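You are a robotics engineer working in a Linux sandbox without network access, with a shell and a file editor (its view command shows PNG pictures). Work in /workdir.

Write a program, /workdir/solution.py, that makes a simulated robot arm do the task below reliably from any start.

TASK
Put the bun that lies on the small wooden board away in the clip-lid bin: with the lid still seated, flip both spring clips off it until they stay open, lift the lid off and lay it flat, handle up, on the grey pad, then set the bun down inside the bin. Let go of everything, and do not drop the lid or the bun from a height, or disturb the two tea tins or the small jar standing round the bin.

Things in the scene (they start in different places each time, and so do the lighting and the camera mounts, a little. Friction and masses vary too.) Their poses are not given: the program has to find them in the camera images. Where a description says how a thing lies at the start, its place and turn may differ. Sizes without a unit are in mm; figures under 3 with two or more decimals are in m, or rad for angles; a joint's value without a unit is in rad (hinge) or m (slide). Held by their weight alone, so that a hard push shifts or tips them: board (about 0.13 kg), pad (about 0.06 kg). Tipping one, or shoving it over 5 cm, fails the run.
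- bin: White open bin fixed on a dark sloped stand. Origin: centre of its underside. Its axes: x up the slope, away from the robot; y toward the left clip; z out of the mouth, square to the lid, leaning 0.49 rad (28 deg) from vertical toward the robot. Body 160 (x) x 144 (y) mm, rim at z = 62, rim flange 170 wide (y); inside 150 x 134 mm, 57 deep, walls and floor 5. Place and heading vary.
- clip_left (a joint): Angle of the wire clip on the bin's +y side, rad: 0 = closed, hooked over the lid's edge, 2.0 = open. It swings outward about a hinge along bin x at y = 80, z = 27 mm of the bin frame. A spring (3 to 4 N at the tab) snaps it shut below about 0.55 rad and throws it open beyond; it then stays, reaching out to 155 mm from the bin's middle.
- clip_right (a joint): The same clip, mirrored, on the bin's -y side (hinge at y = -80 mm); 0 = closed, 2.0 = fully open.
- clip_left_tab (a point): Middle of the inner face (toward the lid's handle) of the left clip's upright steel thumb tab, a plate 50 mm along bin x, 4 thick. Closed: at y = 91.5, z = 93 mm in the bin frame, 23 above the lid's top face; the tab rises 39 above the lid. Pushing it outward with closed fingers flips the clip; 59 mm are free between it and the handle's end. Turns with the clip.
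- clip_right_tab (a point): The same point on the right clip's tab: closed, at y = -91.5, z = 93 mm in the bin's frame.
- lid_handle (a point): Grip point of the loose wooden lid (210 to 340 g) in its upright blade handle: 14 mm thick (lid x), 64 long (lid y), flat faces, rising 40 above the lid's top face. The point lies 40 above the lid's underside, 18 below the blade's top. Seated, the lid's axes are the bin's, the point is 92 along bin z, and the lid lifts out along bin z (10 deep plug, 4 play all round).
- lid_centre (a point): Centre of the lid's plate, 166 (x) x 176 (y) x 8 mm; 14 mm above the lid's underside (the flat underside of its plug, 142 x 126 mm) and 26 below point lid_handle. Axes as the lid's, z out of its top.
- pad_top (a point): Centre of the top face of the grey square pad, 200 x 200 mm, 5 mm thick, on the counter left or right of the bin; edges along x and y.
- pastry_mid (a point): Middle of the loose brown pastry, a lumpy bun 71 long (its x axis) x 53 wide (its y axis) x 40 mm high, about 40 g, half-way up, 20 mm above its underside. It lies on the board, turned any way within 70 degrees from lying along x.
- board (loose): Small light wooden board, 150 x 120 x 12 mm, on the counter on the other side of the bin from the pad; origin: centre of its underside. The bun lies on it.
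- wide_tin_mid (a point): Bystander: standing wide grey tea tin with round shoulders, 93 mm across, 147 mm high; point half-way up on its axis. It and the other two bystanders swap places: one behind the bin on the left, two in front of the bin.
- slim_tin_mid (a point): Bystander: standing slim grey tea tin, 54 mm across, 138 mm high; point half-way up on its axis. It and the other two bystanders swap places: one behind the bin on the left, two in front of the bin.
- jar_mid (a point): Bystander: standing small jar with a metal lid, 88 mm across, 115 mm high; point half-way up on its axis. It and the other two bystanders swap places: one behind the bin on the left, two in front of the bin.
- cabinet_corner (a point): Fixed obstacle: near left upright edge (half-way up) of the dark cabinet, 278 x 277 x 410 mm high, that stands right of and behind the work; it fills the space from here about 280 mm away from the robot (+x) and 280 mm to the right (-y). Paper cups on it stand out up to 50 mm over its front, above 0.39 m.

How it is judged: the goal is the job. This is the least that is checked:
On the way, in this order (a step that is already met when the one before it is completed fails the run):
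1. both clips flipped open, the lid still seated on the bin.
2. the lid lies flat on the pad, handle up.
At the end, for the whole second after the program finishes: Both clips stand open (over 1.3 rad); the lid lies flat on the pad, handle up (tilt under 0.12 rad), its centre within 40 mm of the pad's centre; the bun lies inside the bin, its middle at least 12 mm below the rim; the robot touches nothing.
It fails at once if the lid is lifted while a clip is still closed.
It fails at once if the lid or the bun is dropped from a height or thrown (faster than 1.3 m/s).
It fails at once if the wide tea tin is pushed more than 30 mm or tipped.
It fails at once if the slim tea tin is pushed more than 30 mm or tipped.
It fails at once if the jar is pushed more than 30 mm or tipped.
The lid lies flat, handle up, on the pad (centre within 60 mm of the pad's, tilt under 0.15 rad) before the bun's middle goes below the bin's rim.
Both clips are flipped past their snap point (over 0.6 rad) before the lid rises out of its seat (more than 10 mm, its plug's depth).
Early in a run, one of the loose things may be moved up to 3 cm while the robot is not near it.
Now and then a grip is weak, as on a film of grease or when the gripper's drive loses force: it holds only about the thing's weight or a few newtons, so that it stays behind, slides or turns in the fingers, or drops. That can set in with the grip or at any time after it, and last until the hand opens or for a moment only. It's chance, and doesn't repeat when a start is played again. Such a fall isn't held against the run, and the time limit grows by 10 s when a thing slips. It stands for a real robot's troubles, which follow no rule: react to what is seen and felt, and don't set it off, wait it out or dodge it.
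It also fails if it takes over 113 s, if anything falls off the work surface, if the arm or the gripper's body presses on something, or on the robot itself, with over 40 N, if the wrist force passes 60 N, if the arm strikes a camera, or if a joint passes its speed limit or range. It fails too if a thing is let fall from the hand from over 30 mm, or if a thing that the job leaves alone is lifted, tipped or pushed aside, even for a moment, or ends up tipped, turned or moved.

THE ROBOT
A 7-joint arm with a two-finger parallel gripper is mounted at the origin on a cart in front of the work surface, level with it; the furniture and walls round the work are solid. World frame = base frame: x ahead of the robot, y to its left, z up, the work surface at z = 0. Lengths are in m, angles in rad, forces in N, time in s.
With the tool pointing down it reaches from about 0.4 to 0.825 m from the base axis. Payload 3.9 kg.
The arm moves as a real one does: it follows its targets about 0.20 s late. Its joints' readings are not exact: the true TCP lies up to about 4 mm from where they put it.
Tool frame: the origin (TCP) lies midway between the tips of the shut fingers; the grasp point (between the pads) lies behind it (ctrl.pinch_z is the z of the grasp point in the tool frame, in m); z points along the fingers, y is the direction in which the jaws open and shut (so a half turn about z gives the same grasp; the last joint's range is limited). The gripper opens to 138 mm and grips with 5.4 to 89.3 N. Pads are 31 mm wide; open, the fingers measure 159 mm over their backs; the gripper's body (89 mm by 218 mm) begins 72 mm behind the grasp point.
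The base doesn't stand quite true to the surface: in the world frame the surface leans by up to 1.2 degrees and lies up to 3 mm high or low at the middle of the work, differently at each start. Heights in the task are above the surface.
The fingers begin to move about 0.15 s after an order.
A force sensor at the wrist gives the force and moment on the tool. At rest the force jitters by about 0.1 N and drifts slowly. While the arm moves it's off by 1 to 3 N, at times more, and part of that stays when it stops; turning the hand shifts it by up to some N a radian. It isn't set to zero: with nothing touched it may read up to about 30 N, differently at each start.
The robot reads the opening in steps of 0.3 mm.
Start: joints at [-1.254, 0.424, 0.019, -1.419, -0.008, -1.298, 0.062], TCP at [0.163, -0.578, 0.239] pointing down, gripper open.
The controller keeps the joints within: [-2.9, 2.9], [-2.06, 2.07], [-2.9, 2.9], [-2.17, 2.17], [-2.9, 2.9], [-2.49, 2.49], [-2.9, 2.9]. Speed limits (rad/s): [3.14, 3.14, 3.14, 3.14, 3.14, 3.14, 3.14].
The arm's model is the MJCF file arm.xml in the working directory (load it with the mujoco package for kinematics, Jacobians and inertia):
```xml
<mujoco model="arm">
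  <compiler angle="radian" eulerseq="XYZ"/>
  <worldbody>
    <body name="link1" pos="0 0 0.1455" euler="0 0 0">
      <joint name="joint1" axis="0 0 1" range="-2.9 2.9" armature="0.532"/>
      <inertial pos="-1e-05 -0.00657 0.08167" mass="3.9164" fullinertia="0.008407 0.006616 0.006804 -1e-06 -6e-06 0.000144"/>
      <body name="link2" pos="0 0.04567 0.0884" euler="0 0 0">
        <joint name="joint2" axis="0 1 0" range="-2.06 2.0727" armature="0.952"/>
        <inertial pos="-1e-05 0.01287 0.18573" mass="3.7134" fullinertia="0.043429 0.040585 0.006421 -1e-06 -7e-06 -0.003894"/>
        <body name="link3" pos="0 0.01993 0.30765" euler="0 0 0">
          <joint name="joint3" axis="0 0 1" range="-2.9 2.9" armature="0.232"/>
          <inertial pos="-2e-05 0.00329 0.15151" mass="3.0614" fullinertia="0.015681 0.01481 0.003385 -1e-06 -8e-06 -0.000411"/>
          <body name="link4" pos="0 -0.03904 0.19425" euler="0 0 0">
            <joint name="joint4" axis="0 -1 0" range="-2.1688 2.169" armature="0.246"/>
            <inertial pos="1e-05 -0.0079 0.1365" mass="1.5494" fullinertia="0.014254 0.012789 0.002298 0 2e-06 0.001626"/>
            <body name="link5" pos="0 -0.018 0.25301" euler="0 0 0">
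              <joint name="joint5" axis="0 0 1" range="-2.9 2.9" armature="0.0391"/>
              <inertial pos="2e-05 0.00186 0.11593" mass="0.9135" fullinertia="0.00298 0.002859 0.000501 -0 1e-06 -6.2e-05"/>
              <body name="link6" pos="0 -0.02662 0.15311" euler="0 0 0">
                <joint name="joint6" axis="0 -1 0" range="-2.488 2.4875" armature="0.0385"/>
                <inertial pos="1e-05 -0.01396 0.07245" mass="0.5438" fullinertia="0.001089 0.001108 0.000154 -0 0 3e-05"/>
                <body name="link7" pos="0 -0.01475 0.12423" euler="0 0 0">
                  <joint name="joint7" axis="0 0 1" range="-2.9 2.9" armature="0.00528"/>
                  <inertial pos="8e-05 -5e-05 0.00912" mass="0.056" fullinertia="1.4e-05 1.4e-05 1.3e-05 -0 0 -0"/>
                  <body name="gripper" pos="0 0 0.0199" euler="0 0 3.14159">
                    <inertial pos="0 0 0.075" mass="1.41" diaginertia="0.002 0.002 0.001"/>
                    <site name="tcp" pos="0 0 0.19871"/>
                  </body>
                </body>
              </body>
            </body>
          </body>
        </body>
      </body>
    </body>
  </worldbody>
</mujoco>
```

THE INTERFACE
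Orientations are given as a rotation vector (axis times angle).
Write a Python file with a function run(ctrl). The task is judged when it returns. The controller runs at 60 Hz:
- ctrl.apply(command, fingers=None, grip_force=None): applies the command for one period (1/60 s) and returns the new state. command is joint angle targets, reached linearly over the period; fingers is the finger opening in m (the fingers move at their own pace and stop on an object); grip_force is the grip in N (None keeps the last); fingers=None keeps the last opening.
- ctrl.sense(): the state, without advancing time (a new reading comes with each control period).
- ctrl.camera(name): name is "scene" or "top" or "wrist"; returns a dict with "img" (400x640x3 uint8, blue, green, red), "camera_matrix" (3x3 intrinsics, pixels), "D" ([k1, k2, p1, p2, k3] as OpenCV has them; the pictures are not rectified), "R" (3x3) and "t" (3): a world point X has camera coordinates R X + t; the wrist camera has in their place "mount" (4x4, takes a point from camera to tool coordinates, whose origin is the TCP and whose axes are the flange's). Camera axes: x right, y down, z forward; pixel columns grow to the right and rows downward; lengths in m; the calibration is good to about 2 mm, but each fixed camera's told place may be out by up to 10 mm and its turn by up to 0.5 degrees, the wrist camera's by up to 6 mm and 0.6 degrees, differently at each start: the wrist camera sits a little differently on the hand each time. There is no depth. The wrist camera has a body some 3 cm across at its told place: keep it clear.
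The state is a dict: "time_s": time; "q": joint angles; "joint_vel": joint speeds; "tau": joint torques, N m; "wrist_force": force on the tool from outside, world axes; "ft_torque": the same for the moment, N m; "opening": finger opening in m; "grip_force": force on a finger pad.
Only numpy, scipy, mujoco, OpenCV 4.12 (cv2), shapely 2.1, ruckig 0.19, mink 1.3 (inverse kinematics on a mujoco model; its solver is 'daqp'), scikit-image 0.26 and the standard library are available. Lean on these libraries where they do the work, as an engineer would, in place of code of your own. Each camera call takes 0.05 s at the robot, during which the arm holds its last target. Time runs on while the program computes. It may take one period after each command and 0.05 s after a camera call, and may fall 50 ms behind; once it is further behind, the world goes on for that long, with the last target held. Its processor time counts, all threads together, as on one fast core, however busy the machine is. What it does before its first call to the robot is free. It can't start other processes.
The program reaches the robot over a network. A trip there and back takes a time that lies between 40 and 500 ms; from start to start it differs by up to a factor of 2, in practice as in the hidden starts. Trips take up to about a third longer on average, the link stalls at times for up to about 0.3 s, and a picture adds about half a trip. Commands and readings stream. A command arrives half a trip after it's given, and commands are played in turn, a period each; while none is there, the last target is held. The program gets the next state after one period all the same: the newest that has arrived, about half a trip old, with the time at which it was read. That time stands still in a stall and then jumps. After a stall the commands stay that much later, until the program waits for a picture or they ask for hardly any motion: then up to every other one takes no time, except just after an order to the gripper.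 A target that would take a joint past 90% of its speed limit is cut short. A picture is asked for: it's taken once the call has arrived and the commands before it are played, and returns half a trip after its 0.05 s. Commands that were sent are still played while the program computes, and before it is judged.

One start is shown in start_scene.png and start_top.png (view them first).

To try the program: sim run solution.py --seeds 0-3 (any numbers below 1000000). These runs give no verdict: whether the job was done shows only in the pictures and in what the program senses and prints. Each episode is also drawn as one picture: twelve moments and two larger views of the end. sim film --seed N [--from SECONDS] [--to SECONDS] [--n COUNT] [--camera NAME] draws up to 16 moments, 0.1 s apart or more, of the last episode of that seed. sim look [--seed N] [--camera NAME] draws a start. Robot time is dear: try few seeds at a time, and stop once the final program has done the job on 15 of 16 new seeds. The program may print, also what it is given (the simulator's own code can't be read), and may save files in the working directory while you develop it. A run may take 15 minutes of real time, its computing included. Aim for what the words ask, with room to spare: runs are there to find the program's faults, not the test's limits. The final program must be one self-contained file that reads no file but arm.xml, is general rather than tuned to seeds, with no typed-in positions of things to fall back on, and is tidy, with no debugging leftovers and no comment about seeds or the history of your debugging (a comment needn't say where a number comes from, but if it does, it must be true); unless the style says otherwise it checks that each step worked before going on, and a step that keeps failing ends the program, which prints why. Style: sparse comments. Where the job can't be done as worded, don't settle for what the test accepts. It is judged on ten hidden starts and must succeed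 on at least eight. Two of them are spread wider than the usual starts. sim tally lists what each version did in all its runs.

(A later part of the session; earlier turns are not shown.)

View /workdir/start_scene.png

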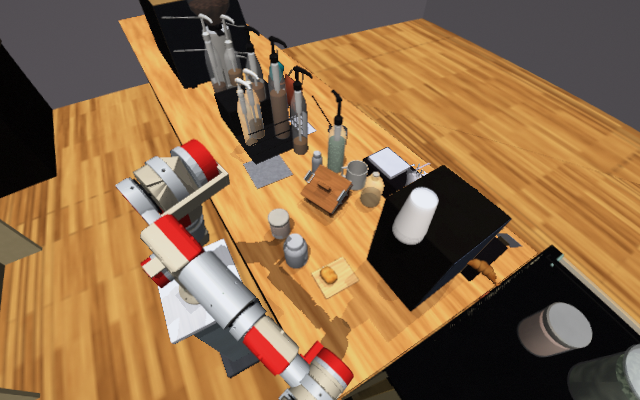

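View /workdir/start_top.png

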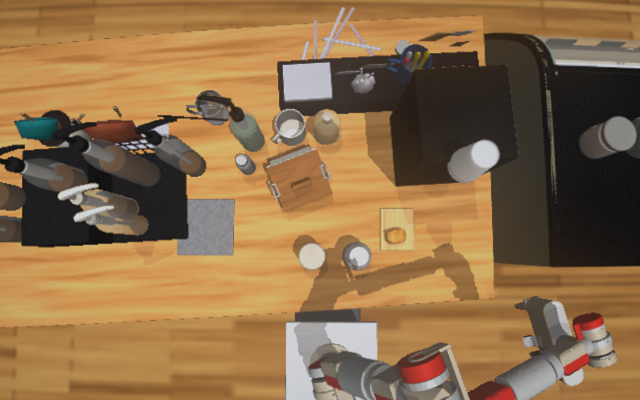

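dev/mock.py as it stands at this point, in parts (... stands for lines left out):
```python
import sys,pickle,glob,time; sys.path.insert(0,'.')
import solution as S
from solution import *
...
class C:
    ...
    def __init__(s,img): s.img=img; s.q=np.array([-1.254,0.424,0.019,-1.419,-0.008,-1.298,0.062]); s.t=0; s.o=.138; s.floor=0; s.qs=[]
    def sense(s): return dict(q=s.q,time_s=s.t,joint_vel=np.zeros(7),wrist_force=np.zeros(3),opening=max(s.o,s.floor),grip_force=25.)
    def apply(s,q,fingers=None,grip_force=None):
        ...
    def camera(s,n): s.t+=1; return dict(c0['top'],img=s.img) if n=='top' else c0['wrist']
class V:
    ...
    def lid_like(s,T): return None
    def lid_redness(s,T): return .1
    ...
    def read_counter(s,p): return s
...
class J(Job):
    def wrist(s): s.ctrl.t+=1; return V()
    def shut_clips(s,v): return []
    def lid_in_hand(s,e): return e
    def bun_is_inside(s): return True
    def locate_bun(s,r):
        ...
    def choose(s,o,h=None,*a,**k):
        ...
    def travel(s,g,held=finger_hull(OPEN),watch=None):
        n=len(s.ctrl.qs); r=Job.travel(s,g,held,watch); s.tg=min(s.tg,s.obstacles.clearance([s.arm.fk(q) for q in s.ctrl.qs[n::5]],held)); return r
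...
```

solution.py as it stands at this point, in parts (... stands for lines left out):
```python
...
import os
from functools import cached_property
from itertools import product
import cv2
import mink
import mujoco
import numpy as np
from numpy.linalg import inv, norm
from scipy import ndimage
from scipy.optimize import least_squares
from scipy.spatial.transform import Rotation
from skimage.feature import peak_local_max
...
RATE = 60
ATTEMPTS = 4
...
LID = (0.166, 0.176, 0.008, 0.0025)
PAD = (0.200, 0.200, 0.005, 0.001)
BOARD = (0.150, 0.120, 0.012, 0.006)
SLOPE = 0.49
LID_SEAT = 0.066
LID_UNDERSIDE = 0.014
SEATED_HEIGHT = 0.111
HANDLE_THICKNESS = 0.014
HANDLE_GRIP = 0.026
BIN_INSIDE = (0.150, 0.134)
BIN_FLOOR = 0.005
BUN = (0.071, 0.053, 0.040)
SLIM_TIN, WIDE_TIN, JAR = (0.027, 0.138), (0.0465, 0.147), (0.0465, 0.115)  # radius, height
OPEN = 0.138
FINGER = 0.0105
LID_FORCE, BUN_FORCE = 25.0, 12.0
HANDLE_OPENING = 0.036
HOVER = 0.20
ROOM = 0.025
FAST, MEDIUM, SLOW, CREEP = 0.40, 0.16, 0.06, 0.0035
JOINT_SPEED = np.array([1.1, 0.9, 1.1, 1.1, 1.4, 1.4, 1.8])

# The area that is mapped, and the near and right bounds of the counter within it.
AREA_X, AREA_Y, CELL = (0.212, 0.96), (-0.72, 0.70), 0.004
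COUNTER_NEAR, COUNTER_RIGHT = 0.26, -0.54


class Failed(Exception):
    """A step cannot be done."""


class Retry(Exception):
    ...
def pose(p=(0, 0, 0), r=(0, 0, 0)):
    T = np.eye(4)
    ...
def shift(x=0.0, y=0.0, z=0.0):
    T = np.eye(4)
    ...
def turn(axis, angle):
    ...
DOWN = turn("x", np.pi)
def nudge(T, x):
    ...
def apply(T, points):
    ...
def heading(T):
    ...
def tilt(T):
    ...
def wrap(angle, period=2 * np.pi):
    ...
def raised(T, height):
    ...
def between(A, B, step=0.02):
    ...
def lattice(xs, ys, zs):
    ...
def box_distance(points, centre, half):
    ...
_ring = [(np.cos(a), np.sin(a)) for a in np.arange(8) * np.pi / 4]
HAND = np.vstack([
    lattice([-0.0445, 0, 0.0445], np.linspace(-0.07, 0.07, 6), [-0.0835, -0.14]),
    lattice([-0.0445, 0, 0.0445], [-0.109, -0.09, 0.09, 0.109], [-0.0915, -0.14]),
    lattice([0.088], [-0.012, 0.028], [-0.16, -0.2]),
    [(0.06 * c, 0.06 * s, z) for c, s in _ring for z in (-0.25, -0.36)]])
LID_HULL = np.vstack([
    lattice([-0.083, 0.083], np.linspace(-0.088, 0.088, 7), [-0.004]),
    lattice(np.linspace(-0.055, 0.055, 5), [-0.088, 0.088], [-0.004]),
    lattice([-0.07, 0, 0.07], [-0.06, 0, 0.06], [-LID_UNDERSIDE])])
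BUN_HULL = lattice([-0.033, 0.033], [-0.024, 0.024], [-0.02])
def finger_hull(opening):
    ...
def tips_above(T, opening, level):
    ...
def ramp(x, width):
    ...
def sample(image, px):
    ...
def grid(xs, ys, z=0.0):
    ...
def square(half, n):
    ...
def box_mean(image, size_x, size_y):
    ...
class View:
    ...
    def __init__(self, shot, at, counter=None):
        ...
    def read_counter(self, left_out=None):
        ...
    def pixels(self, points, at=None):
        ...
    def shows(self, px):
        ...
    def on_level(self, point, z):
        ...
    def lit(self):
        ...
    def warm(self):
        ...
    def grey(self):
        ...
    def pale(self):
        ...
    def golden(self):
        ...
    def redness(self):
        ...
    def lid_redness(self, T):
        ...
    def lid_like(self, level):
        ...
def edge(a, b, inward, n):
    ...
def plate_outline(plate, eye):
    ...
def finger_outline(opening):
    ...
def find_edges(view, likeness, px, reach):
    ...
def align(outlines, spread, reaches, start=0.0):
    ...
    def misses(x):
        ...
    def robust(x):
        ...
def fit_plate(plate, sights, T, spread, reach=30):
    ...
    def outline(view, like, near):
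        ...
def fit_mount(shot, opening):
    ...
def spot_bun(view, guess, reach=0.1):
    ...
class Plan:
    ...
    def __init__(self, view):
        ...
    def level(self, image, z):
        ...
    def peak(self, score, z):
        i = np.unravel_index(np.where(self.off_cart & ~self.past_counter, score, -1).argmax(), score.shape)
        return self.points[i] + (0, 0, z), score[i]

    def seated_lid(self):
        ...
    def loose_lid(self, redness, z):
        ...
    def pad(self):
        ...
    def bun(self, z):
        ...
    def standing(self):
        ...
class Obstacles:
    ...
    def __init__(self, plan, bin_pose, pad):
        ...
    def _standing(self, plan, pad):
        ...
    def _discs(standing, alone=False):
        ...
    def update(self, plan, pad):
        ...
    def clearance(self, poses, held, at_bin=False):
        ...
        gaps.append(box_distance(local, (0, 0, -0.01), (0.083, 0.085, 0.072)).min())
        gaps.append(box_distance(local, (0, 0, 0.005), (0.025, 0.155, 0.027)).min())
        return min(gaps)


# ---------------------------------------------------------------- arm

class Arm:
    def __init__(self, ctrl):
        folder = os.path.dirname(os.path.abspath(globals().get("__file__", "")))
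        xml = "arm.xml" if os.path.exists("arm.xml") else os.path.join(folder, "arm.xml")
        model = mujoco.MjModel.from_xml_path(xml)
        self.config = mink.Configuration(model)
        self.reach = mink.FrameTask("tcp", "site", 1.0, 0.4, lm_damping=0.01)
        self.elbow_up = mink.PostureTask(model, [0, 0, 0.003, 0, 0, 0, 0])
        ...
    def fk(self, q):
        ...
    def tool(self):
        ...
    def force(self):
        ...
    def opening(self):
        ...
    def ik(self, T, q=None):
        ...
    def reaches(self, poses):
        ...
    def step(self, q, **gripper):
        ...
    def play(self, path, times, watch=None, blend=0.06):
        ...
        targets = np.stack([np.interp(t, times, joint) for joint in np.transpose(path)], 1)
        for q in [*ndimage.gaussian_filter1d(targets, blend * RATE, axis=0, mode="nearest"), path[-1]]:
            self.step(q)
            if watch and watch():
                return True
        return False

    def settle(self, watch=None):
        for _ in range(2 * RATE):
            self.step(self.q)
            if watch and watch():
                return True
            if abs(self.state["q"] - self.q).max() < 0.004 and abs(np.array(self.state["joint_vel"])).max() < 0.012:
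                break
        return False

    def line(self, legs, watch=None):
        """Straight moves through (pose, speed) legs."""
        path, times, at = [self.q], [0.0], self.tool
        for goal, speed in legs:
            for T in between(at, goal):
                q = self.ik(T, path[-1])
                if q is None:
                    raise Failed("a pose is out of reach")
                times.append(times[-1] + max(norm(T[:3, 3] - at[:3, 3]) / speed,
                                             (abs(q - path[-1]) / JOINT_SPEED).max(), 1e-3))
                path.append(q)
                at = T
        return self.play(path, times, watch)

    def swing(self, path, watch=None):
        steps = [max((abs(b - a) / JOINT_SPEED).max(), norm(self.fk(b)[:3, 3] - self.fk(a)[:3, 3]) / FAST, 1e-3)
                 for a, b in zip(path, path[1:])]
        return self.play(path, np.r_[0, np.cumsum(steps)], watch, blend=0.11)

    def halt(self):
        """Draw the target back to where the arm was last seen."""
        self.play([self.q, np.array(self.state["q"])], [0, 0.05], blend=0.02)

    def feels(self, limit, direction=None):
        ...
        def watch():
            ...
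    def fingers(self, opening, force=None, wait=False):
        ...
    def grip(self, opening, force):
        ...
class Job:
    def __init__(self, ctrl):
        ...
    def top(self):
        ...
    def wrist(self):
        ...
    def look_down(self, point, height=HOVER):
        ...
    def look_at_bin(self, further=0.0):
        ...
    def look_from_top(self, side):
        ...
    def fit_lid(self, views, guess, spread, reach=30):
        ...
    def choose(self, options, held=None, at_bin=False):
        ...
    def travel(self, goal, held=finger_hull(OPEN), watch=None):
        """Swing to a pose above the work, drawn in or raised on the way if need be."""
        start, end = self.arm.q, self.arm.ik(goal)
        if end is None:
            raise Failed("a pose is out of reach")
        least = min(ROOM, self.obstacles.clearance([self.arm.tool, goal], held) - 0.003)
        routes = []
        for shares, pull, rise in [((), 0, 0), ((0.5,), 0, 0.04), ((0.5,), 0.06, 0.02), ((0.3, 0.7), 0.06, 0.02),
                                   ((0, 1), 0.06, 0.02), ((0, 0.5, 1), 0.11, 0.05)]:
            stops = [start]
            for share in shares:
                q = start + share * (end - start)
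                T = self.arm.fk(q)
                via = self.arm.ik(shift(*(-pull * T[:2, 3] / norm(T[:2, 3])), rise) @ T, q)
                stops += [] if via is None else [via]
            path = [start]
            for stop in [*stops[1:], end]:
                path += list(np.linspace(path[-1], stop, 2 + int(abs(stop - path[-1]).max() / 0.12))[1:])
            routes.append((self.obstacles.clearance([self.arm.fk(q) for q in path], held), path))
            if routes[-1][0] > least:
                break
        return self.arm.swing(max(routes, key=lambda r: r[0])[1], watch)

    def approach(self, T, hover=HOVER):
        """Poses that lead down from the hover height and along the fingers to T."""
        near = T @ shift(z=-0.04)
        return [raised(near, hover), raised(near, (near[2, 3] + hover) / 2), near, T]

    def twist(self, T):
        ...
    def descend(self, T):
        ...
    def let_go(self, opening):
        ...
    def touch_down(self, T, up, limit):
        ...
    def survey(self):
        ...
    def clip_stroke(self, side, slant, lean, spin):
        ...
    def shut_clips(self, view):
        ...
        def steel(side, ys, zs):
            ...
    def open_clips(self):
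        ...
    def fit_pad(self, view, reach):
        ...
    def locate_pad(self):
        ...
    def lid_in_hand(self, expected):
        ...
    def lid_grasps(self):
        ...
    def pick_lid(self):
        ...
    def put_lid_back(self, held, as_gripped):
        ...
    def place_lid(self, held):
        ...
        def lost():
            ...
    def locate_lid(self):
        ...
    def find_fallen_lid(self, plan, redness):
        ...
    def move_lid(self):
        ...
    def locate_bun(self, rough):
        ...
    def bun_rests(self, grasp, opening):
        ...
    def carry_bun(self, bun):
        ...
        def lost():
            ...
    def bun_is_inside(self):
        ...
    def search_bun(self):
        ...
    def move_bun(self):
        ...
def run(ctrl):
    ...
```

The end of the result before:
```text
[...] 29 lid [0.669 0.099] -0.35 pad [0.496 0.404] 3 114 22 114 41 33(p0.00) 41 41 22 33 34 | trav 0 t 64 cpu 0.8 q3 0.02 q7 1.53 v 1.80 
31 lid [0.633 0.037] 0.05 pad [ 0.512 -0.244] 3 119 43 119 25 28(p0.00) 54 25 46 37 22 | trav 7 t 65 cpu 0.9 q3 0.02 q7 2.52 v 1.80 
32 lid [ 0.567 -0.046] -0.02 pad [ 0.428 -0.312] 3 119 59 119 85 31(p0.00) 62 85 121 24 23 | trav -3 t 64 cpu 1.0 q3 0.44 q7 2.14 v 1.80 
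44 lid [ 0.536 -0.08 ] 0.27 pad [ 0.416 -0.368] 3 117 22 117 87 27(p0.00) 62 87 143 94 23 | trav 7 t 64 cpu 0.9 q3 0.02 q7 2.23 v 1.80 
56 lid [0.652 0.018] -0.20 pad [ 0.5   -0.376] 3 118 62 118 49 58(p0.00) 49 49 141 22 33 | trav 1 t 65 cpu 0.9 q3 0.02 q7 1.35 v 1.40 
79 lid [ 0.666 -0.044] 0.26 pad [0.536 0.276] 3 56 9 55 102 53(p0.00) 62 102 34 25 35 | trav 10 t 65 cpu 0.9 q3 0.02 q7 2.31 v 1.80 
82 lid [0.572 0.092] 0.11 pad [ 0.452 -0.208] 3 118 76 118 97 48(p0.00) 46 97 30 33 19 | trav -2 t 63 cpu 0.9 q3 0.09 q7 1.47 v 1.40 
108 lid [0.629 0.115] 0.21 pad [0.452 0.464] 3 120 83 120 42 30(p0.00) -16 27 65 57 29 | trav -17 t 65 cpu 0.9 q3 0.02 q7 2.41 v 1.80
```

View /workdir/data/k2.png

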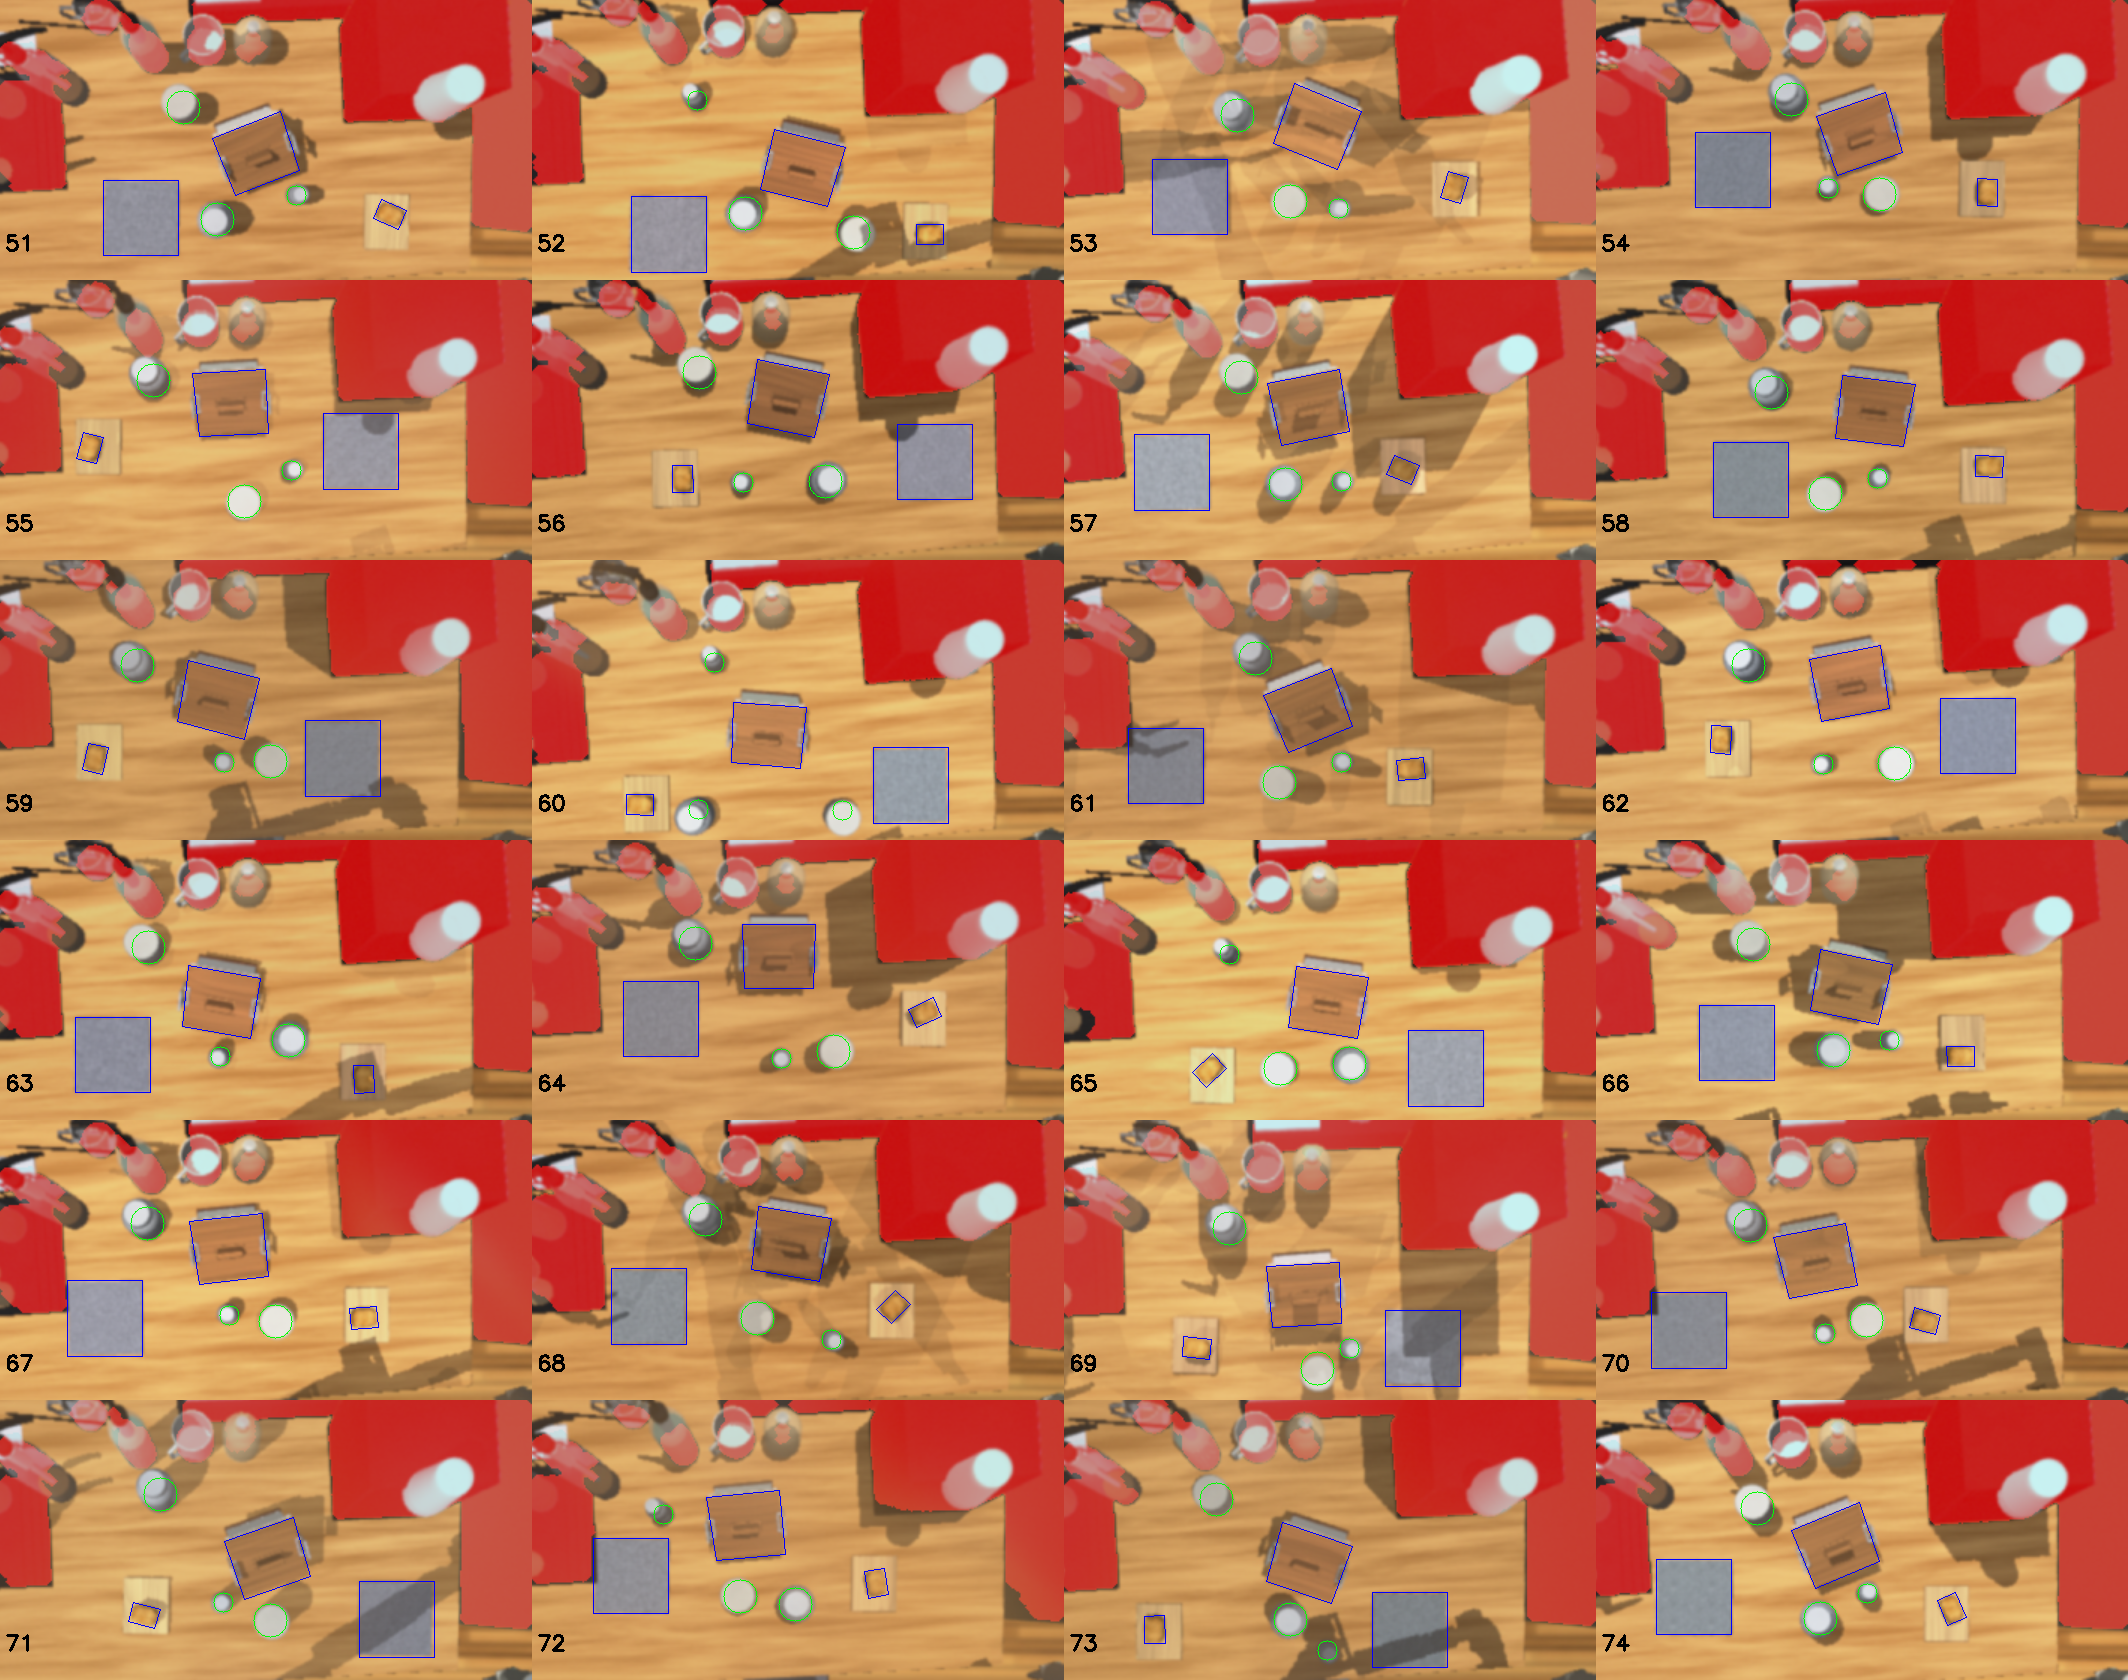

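```bash
cd /workdir; python - <<'E'
exec(open('dev/ed.py').read())
sub("COUNTER_NEAR, COUNTER_RIGHT = 0.26, -0.54","COUNTER_NEAR, COUNTER_RIGHT = 0.228, -0.54")
sub("        i = np.unravel_index(np.where(self.off_cart & ~self.past_counter, score, -1).argmax(), score.shape)\n",
"        on_counter = (self.points[..., 0] > COUNTER_NEAR + 0.04) & ~self.past_counter\n        i = np.unravel_index(np.where(on_counter, score, -1).argmax(), score.shape)\n")
rep("    def play(","    def settle(",'''    def play(self, targets, watch=None):
        """Send joint targets; True if the watch stopped the move."""
        for q in targets:
            self.step(q)
            if watch and watch():
                return True
        return False

''')
sub("class Arm:\n",'''def smooth_path(path, times, blend):
    """Joint targets, one per period, along a timed path with its corners rounded."""
    t = np.arange(-3 * blend, times[-1] + 3 * blend, 1 / RATE)
    targets = np.stack([np.interp(t, times, joint) for joint in np.transpose(path)], 1)
    return np.vstack([ndimage.gaussian_filter1d(targets, blend * RATE, axis=0, mode="nearest"), path[-1]])


class Arm:
''')
sub("        return self.play(path, times, watch)\n","        return self.play(smooth_path(path, times, 0.06), watch)\n")
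rep("    def swing(","    def halt(",'''    def swing(self, stops):
        """Joint targets for a fast move through joint-space stops."""
        tips = [self.fk(q)[:3, 3] for q in stops]
        steps = np.maximum((abs(np.diff(stops, axis=0)) / JOINT_SPEED).max(1), norm(np.diff(tips, axis=0), axis=1) / FAST)
        return smooth_path(stops, np.r_[0, np.cumsum(steps + 1e-3)], 0.11)

''')
sub("self.play([self.q, np.array(self.state[\"q\"])], [0, 0.05], blend=0.02)","self.play(np.linspace(self.q, self.state[\"q\"], 8))")
rep("        for shares, pull, rise in","    def approach(",'''        for shares, pull, rise in DETOURS:
            stops = [start]
            for share in shares:
                q = start + share * (end - start)
                T = self.arm.fk(q)
                radius = norm(T[:2, 3])
                inward = -T[:2, 3] / radius * np.clip(radius - 0.4, 0, pull)
                via = self.arm.ik(shift(*inward, rise) @ T, q)
                stops += [] if via is None else [via]
            targets = self.arm.swing([*stops, end])
            routes.append((self.obstacles.clearance([self.arm.fk(q) for q in targets[::5]], held), targets))
            if routes[-1][0] > least:
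                break
        best = max(gap for gap, _ in routes)
        return self.arm.play(next(targets for gap, targets in routes if gap > best - 0.003), watch)

''')
sub("JOINT_SPEED = np.array([1.1, 0.9, 1.1, 1.1, 1.4, 1.4, 1.8])\n",'''JOINT_SPEED = np.array([1.1, 0.9, 1.1, 1.1, 1.4, 1.4, 1.8])
# Ways round obstacles: at which shares of a swing to draw the hand in and raise it, and by how much.
DETOURS = [((), 0, 0), ((0.5,), 0, 0.04), ((0.5,), 0.06, 0.02), ((0.3, 0.7), 0.07, 0.01), ((0,), 0.14, 0.01),
           ((0.15, 0.85), 0.13, 0.01), ((0, 1), 0.07, 0.01), ((0, 0.5, 1), 0.16, 0.02)]
''')
save()
s=open('dev/mock.py').read()
s=s.replace("s.tg=min(s.tg,s.obstacles.clearance([s.arm.fk(q) for q in s.ctrl.qs[n::5]],held)); return r","g=s.obstacles.clearance([s.arm.fk(q) for q in s.ctrl.qs[n::5]],held); s.tg=min(s.tg,g); s.out+=['T%d'%(g*1e3)] if g<.015 else []; return r")
open('dev/mock.py','w').write(s)
E
(python dev/mock.py -0.02 > data/mock1.txt & python dev/mock.py 0.02 > data/mock2.txt & wait);  python dev/mock.py > data/mock.txt; for f in data/mock*.txt; do echo $f; grep -E '!!!|^[a-z]|trav (-|[0-9] )| -[0-9]+[ (]|\] [0-24-9] |\] 3 .* [0-9][ (].*\|' $f; done; awk '{for(i=1;i<NF;i++) if($i=="t") print $(i+1)}' data/mock.txt | sort -n | uniq -c
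```

```text
data/mock.txt
3 lid [0.551 0.013] -0.29 pad [0.404 0.356] 3 118 T-6 50 118 59 20(p0.00) 71 59 86 74 25 | trav -6 t 65 cpu 0.8 q3 0.43 q7 2.58 v 1.80 
4 lid [0.597 0.025] 0.08 pad [ 0.488 -0.276] 3 119 T4 47 119 29 21(p0.00) 57 29 50 40 29 | trav 4 t 65 cpu 0.9 q3 0.02 q7 2.21 v 1.80 
6 lid [0.549 0.123] -0.16 pad [0.36  0.444] 3 119 T4 34 119 34 21(p0.00) 26 37 98 94 29 | trav 4 t 64 cpu 0.8 q3 0.25 q7 2.36 v 1.80 
8 lid [0.599 0.164] -0.20 pad [ 0.444 -0.22 ] 3 118 T-23 52 118 81 50(p0.00) 33 81 28 30 27 | trav -23 t 64 cpu 0.9 q3 0.02 q7 2.31 v 1.80 
11 lid [0.595 0.04 ] -0.27 pad [ 0.428 -0.26 ] 3 120 T-31 49 120 86 30(p0.00) 38 86 30 31 24 | trav -31 t 63 cpu 0.8 q3 0.02 q7 1.58 v 1.66 
20 lid [0.612 0.062] -0.34 pad [ 0.48  -0.316] 3 119 T-7 11 119 29 75(p0.00) 29 29 58 38 34 | trav -7 t 65 cpu 1.0 q3 0.02 q7 1.76 v 1.80 
21 lid [0.613 0.09 ] 0.03 pad [0.492 0.428] 3 119 T-19 66 119 53 30(p0.00) 29 28 50 59 29 | trav -19 t 64 cpu 1.1 q3 0.02 q7 2.31 v 1.80 
22 lid [ 0.548 -0.02 ] -0.34 pad [ 0.392 -0.324] 3 119 T9 83 119 85 28(p0.00) 78 85 127 84 29 | trav 9 t 63 cpu 1.0 q3 0.50 q7 1.21 v 1.76 
28 lid [ 0.532 -0.079] -0.17 pad [0.38  0.292] 3 112 T-23 68 112 157 75(p0.00) 58 157 67 50 29 | trav -23 t 64 cpu 0.9 q3 0.54 q7 2.29 v 1.80 
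29 lid [0.639 0.099] -0.35 pad [0.464 0.404] 3 113 T-11 21 112 41 33(p0.00) 41 41 25 32 34 | trav -11 t 63 cpu 0.9 q3 0.02 q7 1.64 v 1.80 
31 lid [0.603 0.037] 0.05 pad [ 0.48  -0.244] 3 119 T4 44 119 29 28(p0.00) 58 29 46 37 22 | trav 4 t 65 cpu 0.8 q3 0.02 q7 2.55 v 1.80 
32 lid [ 0.537 -0.046] -0.02 pad [ 0.396 -0.312] 3 119 T-11 60 119 85 31(p0.00) 63 85 119 67 22 | trav -11 t 64 cpu 0.8 q3 0.36 q7 2.17 v 1.80 
35 lid [0.533 0.051] 0.14 pad [0.416 0.38 ] 3 118 T0 70 118 43 32(p0.00) 43 43 113 82 20 | trav 0 t 63 cpu 1.0 q3 0.38 q7 1.58 v 1.40 
40 lid [0.525 0.108] -0.12 pad [ 0.4   -0.248] 3 117 T8 24 117 122 80(p0.00) 41 122 32 33 21 | trav 8 t 64 cpu 1.0 q3 0.59 q7 2.35 v 1.80 
43 lid [0.486 0.004] 0.12 pad [0.316 0.352] 3 119 T6 24 119 126 65(p0.00) 72 126 138 94 23 | trav 6 t 64 cpu 1.1 q3 0.57 q7 1.45 v 1.73 
44 lid [ 0.506 -0.079] 0.27 pad [ 0.384 -0.368] 3 118 T4 23 119 87 29(p0.00) 62 87 146 94 23 | trav 4 t 64 cpu 1.0 q3 0.51 q7 2.24 v 1.80 
56 lid [0.622 0.018] -0.20 pad [ 0.472 -0.376] 3 99 T4 62 120 45 56(p0.00) 45 45 139 21 29 | trav 4 t 64 cpu 1.0 q3 0.02 q7 1.29 v 1.40 
69 lid [0.484 0.052] 0.07 pad [ 0.348 -0.26 ] 3 120 T3 83 120 125 46(p0.08) 80 125 102 86 23 | trav 3 t 65 cpu 1.2 q3 0.59 q7 2.36 v 1.80 
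72 lid [0.604 0.117] 0.10 pad [0.488 0.432] 3 120 T4 73 120 47 36(p0.00) 21 21 72 63 29 | trav 4 t 64 cpu 0.9 q3 0.02 q7 2.32 v 1.80 
78 lid [0.553 0.1  ] -0.15 pad [0.388 0.436] 3 118 T4 60 118 26 21(p0.00) 25 35 85 30 27 | trav 4 t 65 cpu 0.9 q3 0.30 q7 2.62 v 1.80 
80 lid [0.463 0.02 ] -0.38 pad [0.28  0.396] 3 118 T5 77 118 122 62(p0.00) 68 122 143 94 23 | trav 5 t 65 cpu 1.0 q3 0.53 q7 1.02 v 1.80 
82 lid [0.543 0.093] 0.11 pad [ 0.424 -0.208] 3 118 T-10 77 118 93 49(p0.00) 64 93 30 31 23 | trav -10 t 64 cpu 1.0 q3 0.43 q7 1.96 v 1.80 
85 lid [0.601 0.157] 0.28 pad [ 0.424 -0.192] 3 120 T6 63 120 50 20(p0.00) 57 50 32 32 16 | trav 6 t 66 cpu 1.1 q3 0.02 q7 2.67 v 1.80 
93 lid [ 0.5   -0.007] -0.10 pad [0.352 0.332] 3 120 T-1 27 120 101 32(p0.08) 89 101 151 25 23 | trav -1 t 63 cpu 0.9 q3 0.44 q7 1.56 v 1.80 
108 lid [0.599 0.115] 0.21 pad [0.42  0.464] 3 120 83 120 42 30(p0.00) -16 T-16 30 T-16 63 58 29 | trav -16 t 65 cpu 0.8 q3 0.02 q7 2.45 v 1.80 
data/mock1.txt
12 lid [ 0.587 -0.016] -0.24 pad [0.44  0.348] 3 120 T-6 35 120 75 57(p0.00) 75 75 36 26 29 | trav -6 t 65 cpu 0.8 q3 0.04 q7 2.45 v 1.80 
13 lid [0.457 0.098] -0.29 pad [ 0.324 -0.292] 3 120 T5 18 120 142 85(p0.00) 55 142 77 71 25 | trav 5 t 65 cpu 1.0 q3 0.57 q7 2.55 v 1.80 
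22 lid [ 0.528 -0.02 ] -0.34 pad [ 0.372 -0.324] 3 119 T-9 83 119 85 40(p0.00) 46 85 127 84 29 | trav -9 t 64 cpu 0.8 q3 0.55 q7 1.05 v 1.76 
23 lid [0.541 0.014] 0.12 pad [0.392 0.384] 3 118 T-1 37 118 26 30(p0.00) 26 26 77 68 23 | trav -1 t 64 cpu 0.8 q3 0.40 q7 1.60 v 1.48 
30 lid [ 0.463 -0.025] -0.06 pad [0.304 0.288] 3 119 T6 46 119 151 59(p0.08) 52 151 63 59 23 | trav 6 t 64 cpu 1.2 q3 0.57 q7 1.33 v 1.56 
34 lid [0.58  0.062] -0.19 pad [0.424 0.38 ] 3 120 T4 83 120 67 33(p0.00) 25 29 48 43 25 | trav 4 t 65 cpu 0.9 q3 0.07 q7 2.63 v 1.80 
38 lid [0.573 0.079] 0.13 pad [0.408 0.388] 3 118 T2 68 118 27 21(p0.00) 32 27 29 36 29 | trav 2 t 64 cpu 0.9 q3 0.02 q7 2.39 v 1.80 
39 lid [0.552 0.08 ] 0.11 pad [0.408 0.44 ] 3 120 T4 83 120 28 50(p0.00) 13 T13 52 T13 106 53 25 | trav 4 t 64 cpu 0.8 q3 0.28 q7 2.44 v 1.80 
41 lid [ 0.508 -0.036] -0.37 pad [ 0.32  -0.384] 3 119 T0 63 119 94 32(p0.08) 94 94 133 66 26 | trav 0 t 64 cpu 1.0 q3 0.57 q7 1.58 v 1.73 
42 lid [0.528 0.077] 0.26 pad [0.348 0.408] 3 120 T-1 72 120 32 27(p0.00) 35 32 66 94 29 | trav -1 t 65 cpu 1.0 q3 0.14 q7 2.39 v 1.80 
43 lid [0.466 0.004] 0.12 pad [0.296 0.352] 3 119 T-13 22 119 126 50(p0.00) 73 126 138 94 23 | trav -13 t 64 cpu 0.9 q3 0.60 q7 1.48 v 1.77 
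50 lid [0.549 0.096] 0.07 pad [ 0.412 -0.236] 3 119 T0 64 119 57 30(p0.00) 52 57 36 45 27 | trav 0 t 65 cpu 0.9 q3 0.31 q7 2.39 v 1.80 
51 lid [0.515 0.011] 0.37 pad [0.356 0.32 ] 3 119 T9 25 119 102 29(p0.00) 48 102 109 94 22 | trav 9 t 63 cpu 0.9 q3 0.41 q7 2.32 v 1.79 
58 lid [ 0.571 -0.039] -0.13 pad [0.404 0.284] 3 119 T6 51 119 115 29(p0.00) 65 115 30 56 29 | trav 6 t 65 cpu 0.9 q3 0.10 q7 2.25 v 1.80 
63 lid [0.494 0.104] -0.16 pad [0.364 0.396] 3 119 T6 12 119 35 28(p0.00) 25 35 153 58 29 | trav 6 t 63 cpu 0.9 q3 0.57 q7 0.90 v 1.80 
65 lid [ 0.494 -0.003] -0.15 pad [ 0.328 -0.32 ] 3 120 T0 61 120 133 28(p0.08) 98 133 108 42 23 | trav 0 t 64 cpu 1.2 q3 0.61 q7 2.45 v 1.80 
69 lid [0.464 0.052] 0.07 pad [ 0.328 -0.26 ] 3 120 T-15 77 120 125 23(p0.08) 61 125 102 86 23 | trav -15 t 65 cpu 1.4 q3 0.60 q7 2.59 v 1.80 
76 lid [0.597 0.012] 0.12 pad [0.496 0.36 ] 3 103 T3 35 103 70 67(p0.00) 45 70 50 25 30 T11 | trav 3 t 65 cpu 0.9 q3 0.02 q7 1.88 v 1.80 
79 lid [ 0.616 -0.044] 0.26 pad [0.484 0.276] 3 56 T2 16 54 106 51(p0.00) 59 106 36 27 34 | trav 2 t 65 cpu 0.8 q3 0.02 q7 2.35 v 1.80 
80 lid [0.443 0.02 ] -0.38 pad [0.272 0.396] 3 118 T-13 66 118 116 77(p0.08) 61 116 143 94 23 | trav -13 t 65 cpu 1.1 q3 0.58 q7 1.04 v 1.80 
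81 lid [0.496 0.088] 0.09 pad [ 0.324 -0.184] 3 119 T-1 73 119 137 31(p0.08) 48 137 30 23 25 | trav -1 t 64 cpu 0.8 q3 0.63 q7 1.56 v 1.61 
82 lid [0.523 0.093] 0.11 pad [ 0.404 -0.208] 3 118 T0 77 118 93 32(p0.00) 64 93 30 31 23 | trav 0 t 64 cpu 0.6 q3 0.39 q7 2.21 v 1.80 
85 lid [0.581 0.157] 0.28 pad [ 0.404 -0.192] 3 120 T-13 63 120 50 20(p0.00) 57 50 32 22 19 | trav -13 t 65 cpu 0.6 q3 0.02 q7 2.56 v 1.80 
89 lid [0.438 0.014] 0.12 pad [ 0.32  -0.312] 3 117 T-1 77 117 141 63(p0.08) 31 141 148 94 23 | trav -1 t 66 cpu 1.3 q3 0.57 q7 2.52 v 1.80 
93 lid [ 0.48  -0.007] -0.10 pad [0.332 0.332] 3 120 T4 28 120 101 28(p0.08) 78 101 151 25 25 | trav 4 t 63 cpu 1.1 q3 0.51 q7 1.58 v 1.65 
98 lid [0.567 0.047] 0.37 pad [0.404 0.416] 3 119 T2 33 119 23 22(p0.00) 22 23 75 42 34 | trav 2 t 64 cpu 0.7 q3 0.17 q7 1.50 v 1.40 
102 lid [0.562 0.011] 0.04 pad [ 0.4   -0.288] 3 118 T0 28 118 64 26(p0.00) 90 64 74 77 29 | trav 0 t 64 cpu 0.8 q3 0.06 q7 2.15 v 1.80 
104 lid [0.443 0.03 ] 0.30 pad [0.324 0.396] 3 116 T6 72 116 66 74(p0.08) 34 66 150 40 23 | trav 6 t 64 cpu 1.2 q3 0.45 q7 1.76 v 1.80 
107 lid [0.565 0.032] -0.05 pad [ 0.36  -0.216] 3 120 T-7 43 120 98 76(p0.00) 72 98 65 66 29 | trav -7 t 63 cpu 0.8 q3 0.23 q7 1.41 v 1.40 
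108 lid [0.579 0.115] 0.21 pad [0.4   0.464] 3 120 83 120 42 30(p0.00) -16 T-16 30 T-16 63 58 29 | trav -16 t 65 cpu 0.9 q3 0.02 q7 2.48 v 1.80 
110 lid [0.469 0.07 ] -0.14 pad [ 0.32  -0.276] 3 118 T-9 53 118 137 52(p0.16) 33 137 66 27 23 | trav -9 t 64 cpu 1.2 q3 0.59 q7 1.21 v 1.78 
data/mock2.txt
3 lid [0.571 0.013] -0.29 pad [0.424 0.356] 3 118 T-1 50 118 59 20(p0.00) 71 59 86 74 25 | trav -1 t 64 cpu 1.0 q3 0.18 q7 2.65 v 1.80 
4 lid [0.617 0.025] 0.08 pad [ 0.508 -0.276] 3 119 T3 47 119 29 21(p0.00) 57 29 50 40 29 | trav 3 t 65 cpu 1.0 q3 0.02 q7 2.19 v 1.80 
6 lid [0.569 0.123] -0.16 pad [0.38  0.444] 3 119 T-6 34 119 34 21(p0.00) 26 37 98 94 29 | trav -6 t 64 cpu 1.0 q3 0.02 q7 2.38 v 1.80 
7 lid [0.619 0.121] -0.12 pad [ 0.488 -0.22 ] 3 119 T8 46 119 41 23(p0.00) 54 41 45 49 27 | trav 8 t 65 cpu 1.0 q3 0.02 q7 2.43 v 1.80 
8 lid [0.619 0.164] -0.20 pad [ 0.464 -0.22 ] 3 118 T-25 52 118 81 50(p0.00) 33 81 28 30 27 | trav -25 t 64 cpu 1.1 q3 0.02 q7 2.29 v 1.80 
9 lid [0.57  0.106] 0.26 pad [ 0.432 -0.276] 3 120 T-2 83 120 94 24(p0.00) 107 94 26 31 29 | trav -2 t 64 cpu 1.0 q3 0.02 q7 2.05 v 1.80 
11 lid [0.615 0.04 ] -0.27 pad [ 0.448 -0.26 ] 3 120 T-29 49 120 86 30(p0.00) 38 86 30 31 24 | trav -29 t 63 cpu 1.0 q3 0.02 q7 1.56 v 1.66 
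13 lid [0.497 0.098] -0.29 pad [ 0.364 -0.292] 3 120 T-11 18 120 142 94(p0.00) 56 142 77 71 25 | trav -11 t 64 cpu 0.8 q3 0.52 q7 2.58 v 1.80 
14 lid [ 0.575 -0.011] -0.18 pad [0.428 0.308] 3 94 T9 77 119 109 32(p0.00) 107 109 66 67 27 | trav 9 t 64 cpu 0.8 q3 0.15 q7 2.26 v 1.80 
17 lid [0.663 0.011] -0.12 pad [ 0.532 -0.332] 3 120 T0 31 120 28 80(p0.00) 26 28 70 59 25 | trav 0 t 65 cpu 0.9 q3 0.02 q7 2.23 v 1.80 
19 lid [0.62  0.119] -0.31 pad [0.48 0.4 ] 3 120 T5 55 120 51 78(p0.00) 25 25 24 34 34 | trav 5 t 63 cpu 0.9 q3 0.02 q7 1.76 v 1.80 
20 lid [0.632 0.062] -0.34 pad [ 0.5   -0.316] 3 119 T-12 11 119 29 75(p0.00) 29 29 58 38 34 | trav -12 t 65 cpu 0.9 q3 0.02 q7 1.65 v 1.80 
21 lid [0.633 0.09 ] 0.03 pad [0.512 0.428] 3 119 T-17 66 119 53 30(p0.00) 29 28 50 59 29 | trav -17 t 64 cpu 0.9 q3 0.02 q7 2.29 v 1.80 
24 lid [ 0.553 -0.021] -0.32 pad [ 0.38  -0.384] 3 120 T-42 69 120 35 31(p0.00) 35 35 155 27 16 | trav -42 t 64 cpu 0.9 q3 0.44 q7 1.23 v 1.40 
25 lid [ 0.542 -0.079] -0.00 pad [ 0.408 -0.364] 3 120 T8 64 120 106 21(p0.00) 69 106 152 94 26 | trav 8 t 63 cpu 0.8 q3 0.18 q7 2.24 v 1.80 
26 lid [ 0.521 -0.003] -0.12 pad [ 0.42  -0.288] 3 117 T-19 74 117 109 54(p0.08) 44 109 109 94 26 | trav -19 t 64 cpu 0.8 q3 0.43 q7 2.45 v 1.80 
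28 lid [ 0.552 -0.079] -0.17 pad [0.4   0.292] 3 112 T-41 68 112 157 75(p0.00) 58 157 67 50 29 | trav -41 t 64 cpu 0.9 q3 0.30 q7 2.27 v 1.80 
29 lid [0.659 0.099] -0.35 pad [0.484 0.404] 3 113 T-11 21 112 41 33(p0.00) 41 41 25 32 35 | trav -11 t 63 cpu 0.9 q3 0.02 q7 1.56 v 1.80 
31 lid [0.623 0.037] 0.05 pad [ 0.5   -0.244] 3 119 T-6 44 119 29 28(p0.00) 58 29 46 37 22 | trav -6 t 65 cpu 0.9 q3 0.02 q7 2.53 v 1.80 
32 lid [ 0.557 -0.046] -0.02 pad [ 0.416 -0.312] 3 119 T-21 60 119 85 31(p0.00) 63 85 119 23 43 | trav -21 t 63 cpu 0.9 q3 0.50 q7 2.15 v 1.80 
33 lid [0.58  0.153] -0.14 pad [ 0.46  -0.172] 3 120 T-19 82 120 62 21(p0.00) 42 62 38 21 16 | trav -19 t 64 cpu 0.8 q3 0.02 q7 2.13 v 1.80 
35 lid [0.553 0.051] 0.14 pad [0.436 0.38 ] 3 118 T0 70 118 43 32(p0.00) 43 43 113 82 20 | trav 0 t 63 cpu 0.6 q3 0.13 q7 1.58 v 1.40 
44 lid [ 0.526 -0.079] 0.27 pad [ 0.404 -0.368] 3 118 T8 23 119 87 29(p0.00) 91 87 146 94 23 | trav 8 t 64 cpu 0.8 q3 0.23 q7 2.63 v 1.80 
49 lid [ 0.524 -0.078] 0.18 pad [ 0.376 -0.404] 3 119 T8 54 119 51 20(p0.00) 52 51 167 53 27 | trav 8 t 64 cpu 0.9 q3 0.06 q7 2.47 v 1.80 
52 lid [ 0.519 -0.019] -0.25 pad [0.352 0.332] 3 120 T-27 60 120 141 57(p0.00) 50 141 59 48 24 | trav -27 t 64 cpu 0.7 q3 0.52 q7 2.10 v 1.80 
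53 lid [0.621 0.024] -0.38 pad [0.452 0.36 ] 3 120 T-7 25 120 70 69(p0.00) 41 70 41 53 34 | trav -7 t 64 cpu 0.8 q3 0.02 q7 1.71 v 1.80 
55 lid [0.631 0.076] 0.05 pad [ 0.52  -0.264] 3 120 T-11 56 120 28 83(p0.00) 27 28 27 34 27 | trav -11 t 65 cpu 0.7 q3 0.02 q7 2.49 v 1.80 
56 lid [0.642 0.018] -0.20 pad [ 0.492 -0.376] 3 99 T-14 62 120 45 56(p0.00) 45 45 139 21 29 | trav -14 t 64 cpu 0.9 q3 0.02 q7 1.29 v 1.40 
57 lid [0.621 0.041] 0.19 pad [0.464 0.408] 3 120 T-22 32 120 68 29(p0.00) 30 68 57 64 25 | trav -22 t 64 cpu 0.7 q3 0.02 q7 2.33 v 1.80 
59 lid [0.59  0.111] -0.26 pad [ 0.448 -0.216] 3 120 T-27 46 120 81 30(p0.00) 45 81 40 26 29 | trav -27 t 63 cpu 0.7 q3 0.07 q7 1.76 v 1.48 
60 lid [0.502 0.065] -0.07 pad [ 0.376 -0.312] 3 119 T-11 83 119 119 96(p0.08) 47 119 79 58 25 | trav -11 t 65 cpu 1.0 q3 0.61 q7 2.54 v 1.80 
66 lid [0.572 0.019] -0.21 pad [0.436 0.32 ] 3 120 T-7 54 120 114 21(p0.00) 103 114 125 93 23 | trav -7 t 64 cpu 0.9 q3 0.22 q7 2.38 v 1.80 
67 lid [0.616 0.079] 0.12 pad [0.448 0.416] 3 120 T-11 76 120 44 29(p0.00) 25 25 78 94 29 | trav -11 t 65 cpu 1.0 q3 0.02 q7 2.35 v 1.80 
70 lid [0.587 0.102] 0.20 pad [0.416 0.448] 3 120 T-19 83 120 28 31(p0.00) 28 37 79 57 29 | trav -19 t 65 cpu 0.8 q3 0.02 q7 2.43 v 1.80 
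71 lid [ 0.543 -0.015] 0.34 pad [ 0.392 -0.36 ] 3 120 T-35 14 120 62 72(p0.00) 62 62 143 94 26 | trav -35 t 64 cpu 0.9 q3 0.10 q7 2.51 v 1.80 
72 lid [0.624 0.117] 0.10 pad [0.508 0.432] 3 120 T-6 73 120 47 36(p0.00) 21 21 72 63 29 | trav -6 t 64 cpu 0.8 q3 0.02 q7 2.30 v 1.80 
73 lid [0.531 0.045] -0.33 pad [ 0.364 -0.224] 3 119 T-15 72 119 165 20(p0.00) 57 165 45 51 29 | trav -15 t 63 cpu 0.8 q3 0.57 q7 1.08 v 1.61 
74 lid [0.575 0.053] 0.38 pad [0.452 0.436] 3 118 T-23 27 118 56 27(p0.00) 26 28 78 82 27 | trav -23 t 64 cpu 1.0 q3 0.02 q7 2.39 v 1.80 
76 lid [0.637 0.012] 0.12 pad [0.536 0.36 ] 3 103 T8 35 103 70 67(p0.00) 45 70 50 25 30 T12 | trav 8 t 65 cpu 0.9 q3 0.02 q7 1.86 v 1.80 
77 lid [ 0.614 -0.059] 0.16 pad [ 0.428 -0.432] 3 105 T-2 28 103 32 25(p0.00) 32 32 159 57 34 | trav -2 t 65 cpu 0.9 q3 0.02 q7 2.31 v 1.80 
78 lid [0.573 0.1  ] -0.15 pad [0.408 0.436] 3 118 T-22 60 118 26 21(p0.00) 29 35 85 30 27 | trav -22 t 64 cpu 0.9 q3 0.05 q7 2.50 v 1.80 
82 lid [0.563 0.093] 0.11 pad [ 0.444 -0.208] 3 118 T-4 77 118 93 49(p0.00) 46 93 30 31 23 | trav -4 t 63 cpu 0.8 q3 0.20 q7 1.47 v 1.40 
83 lid [0.535 0.046] 0.37 pad [0.392 0.348] 3 117 T-23 58 117 94 34(p0.00) 66 94 154 56 34 | trav -23 t 63 cpu 0.8 q3 0.22 q7 2.04 v 1.40 
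88 lid [0.556 0.039] -0.03 pad [ 0.388 -0.336] 3 119 T-31 79 119 90 31(p0.00) 90 90 101 94 28 | trav -31 t 63 cpu 0.8 q3 0.32 q7 1.41 v 1.40 
90 lid [0.574 0.01 ] -0.40 pad [0.416 0.296] 3 120 T8 71 120 129 28(p0.00) 39 129 80 94 29 | trav 8 t 64 cpu 0.8 q3 0.13 q7 1.93 v 1.79 
91 lid [0.525 0.051] -0.09 pad [ 0.404 -0.292] 3 120 T-7 63 120 125 40(p0.00) 53 125 129 94 24 | trav -7 t 64 cpu 0.9 q3 0.56 q7 1.05 v 1.80 
92 lid [0.635 0.001] -0.18 pad [0.504 0.308] 3 117 T-23 73 117 146 24(p0.00) 66 146 28 25 29 | trav -23 t 65 cpu 0.7 q3 0.02 q7 2.38 v 1.80 
93 lid [ 0.52  -0.007] -0.10 pad [0.372 0.332] 3 120 T4 27 120 101 19(p0.00) 89 101 151 25 28 | trav 4 t 63 cpu 0.8 q3 0.53 q7 1.57 v 1.80 
95 lid [0.58 0.05] -0.38 pad [ 0.464 -0.28 ] 3 120 T-2 58 120 65 21(p0.00) 58 65 30 34 29 | trav -2 t 63 cpu 0.7 q3 0.02 q7 1.18 v 1.50 
96 lid [0.588 0.05 ] -0.11 pad [ 0.436 -0.328] 3 120 T4 81 120 97 30(p0.00) 97 97 83 94 29 | trav 4 t 64 cpu 0.8 q3 0.02 q7 1.32 v 1.40 
97 lid [0.652 0.015] -0.03 pad [ 0.472 -0.344] 3 120 T-31 29 120 53 53(p0.00) 53 53 113 44 24 | trav -31 t 64 cpu 0.9 q3 0.02 q7 2.59 v 1.80 
99 lid [ 0.569 -0.054] -0.14 pad [ 0.388 -0.432] 3 118 T8 65 118 30 21(p0.00) 30 30 119 55 21 | trav 8 t 64 cpu 0.8 q3 0.18 q7 1.47 v 1.72 
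100 lid [ 0.615 -0.016] 0.34 pad [ 0.456 -0.336] 3 77 T-27 30 75 61 64(p0.00) 86 61 98 94 25 | trav -27 t 66 cpu 0.9 q3 0.02 q7 2.57 v 1.80 
101 lid [ 0.626 -0.009] -0.38 pad [ 0.448 -0.336] 3 120 T4 80 120 73 51(p0.00) 73 73 150 56 34 | trav 4 t 64 cpu 0.9 q3 0.02 q7 1.72 v 1.79 
102 lid [0.602 0.011] 0.04 pad [ 0.44  -0.288] 3 118 T-7 28 118 64 26(p0.00) 90 64 74 77 29 | trav -7 t 64 cpu 0.9 q3 0.02 q7 2.11 v 1.80 
108 lid [0.619 0.115] 0.21 pad [0.44  0.464] 3 120 83 120 42 30(p0.00) -16 T-16 30 T-16 63 58 29 | trav -16 t 65 cpu 0.8 q3 0.02 q7 2.42 v 1.80 
     24 63
     48 64
     34 65
      2 66
```

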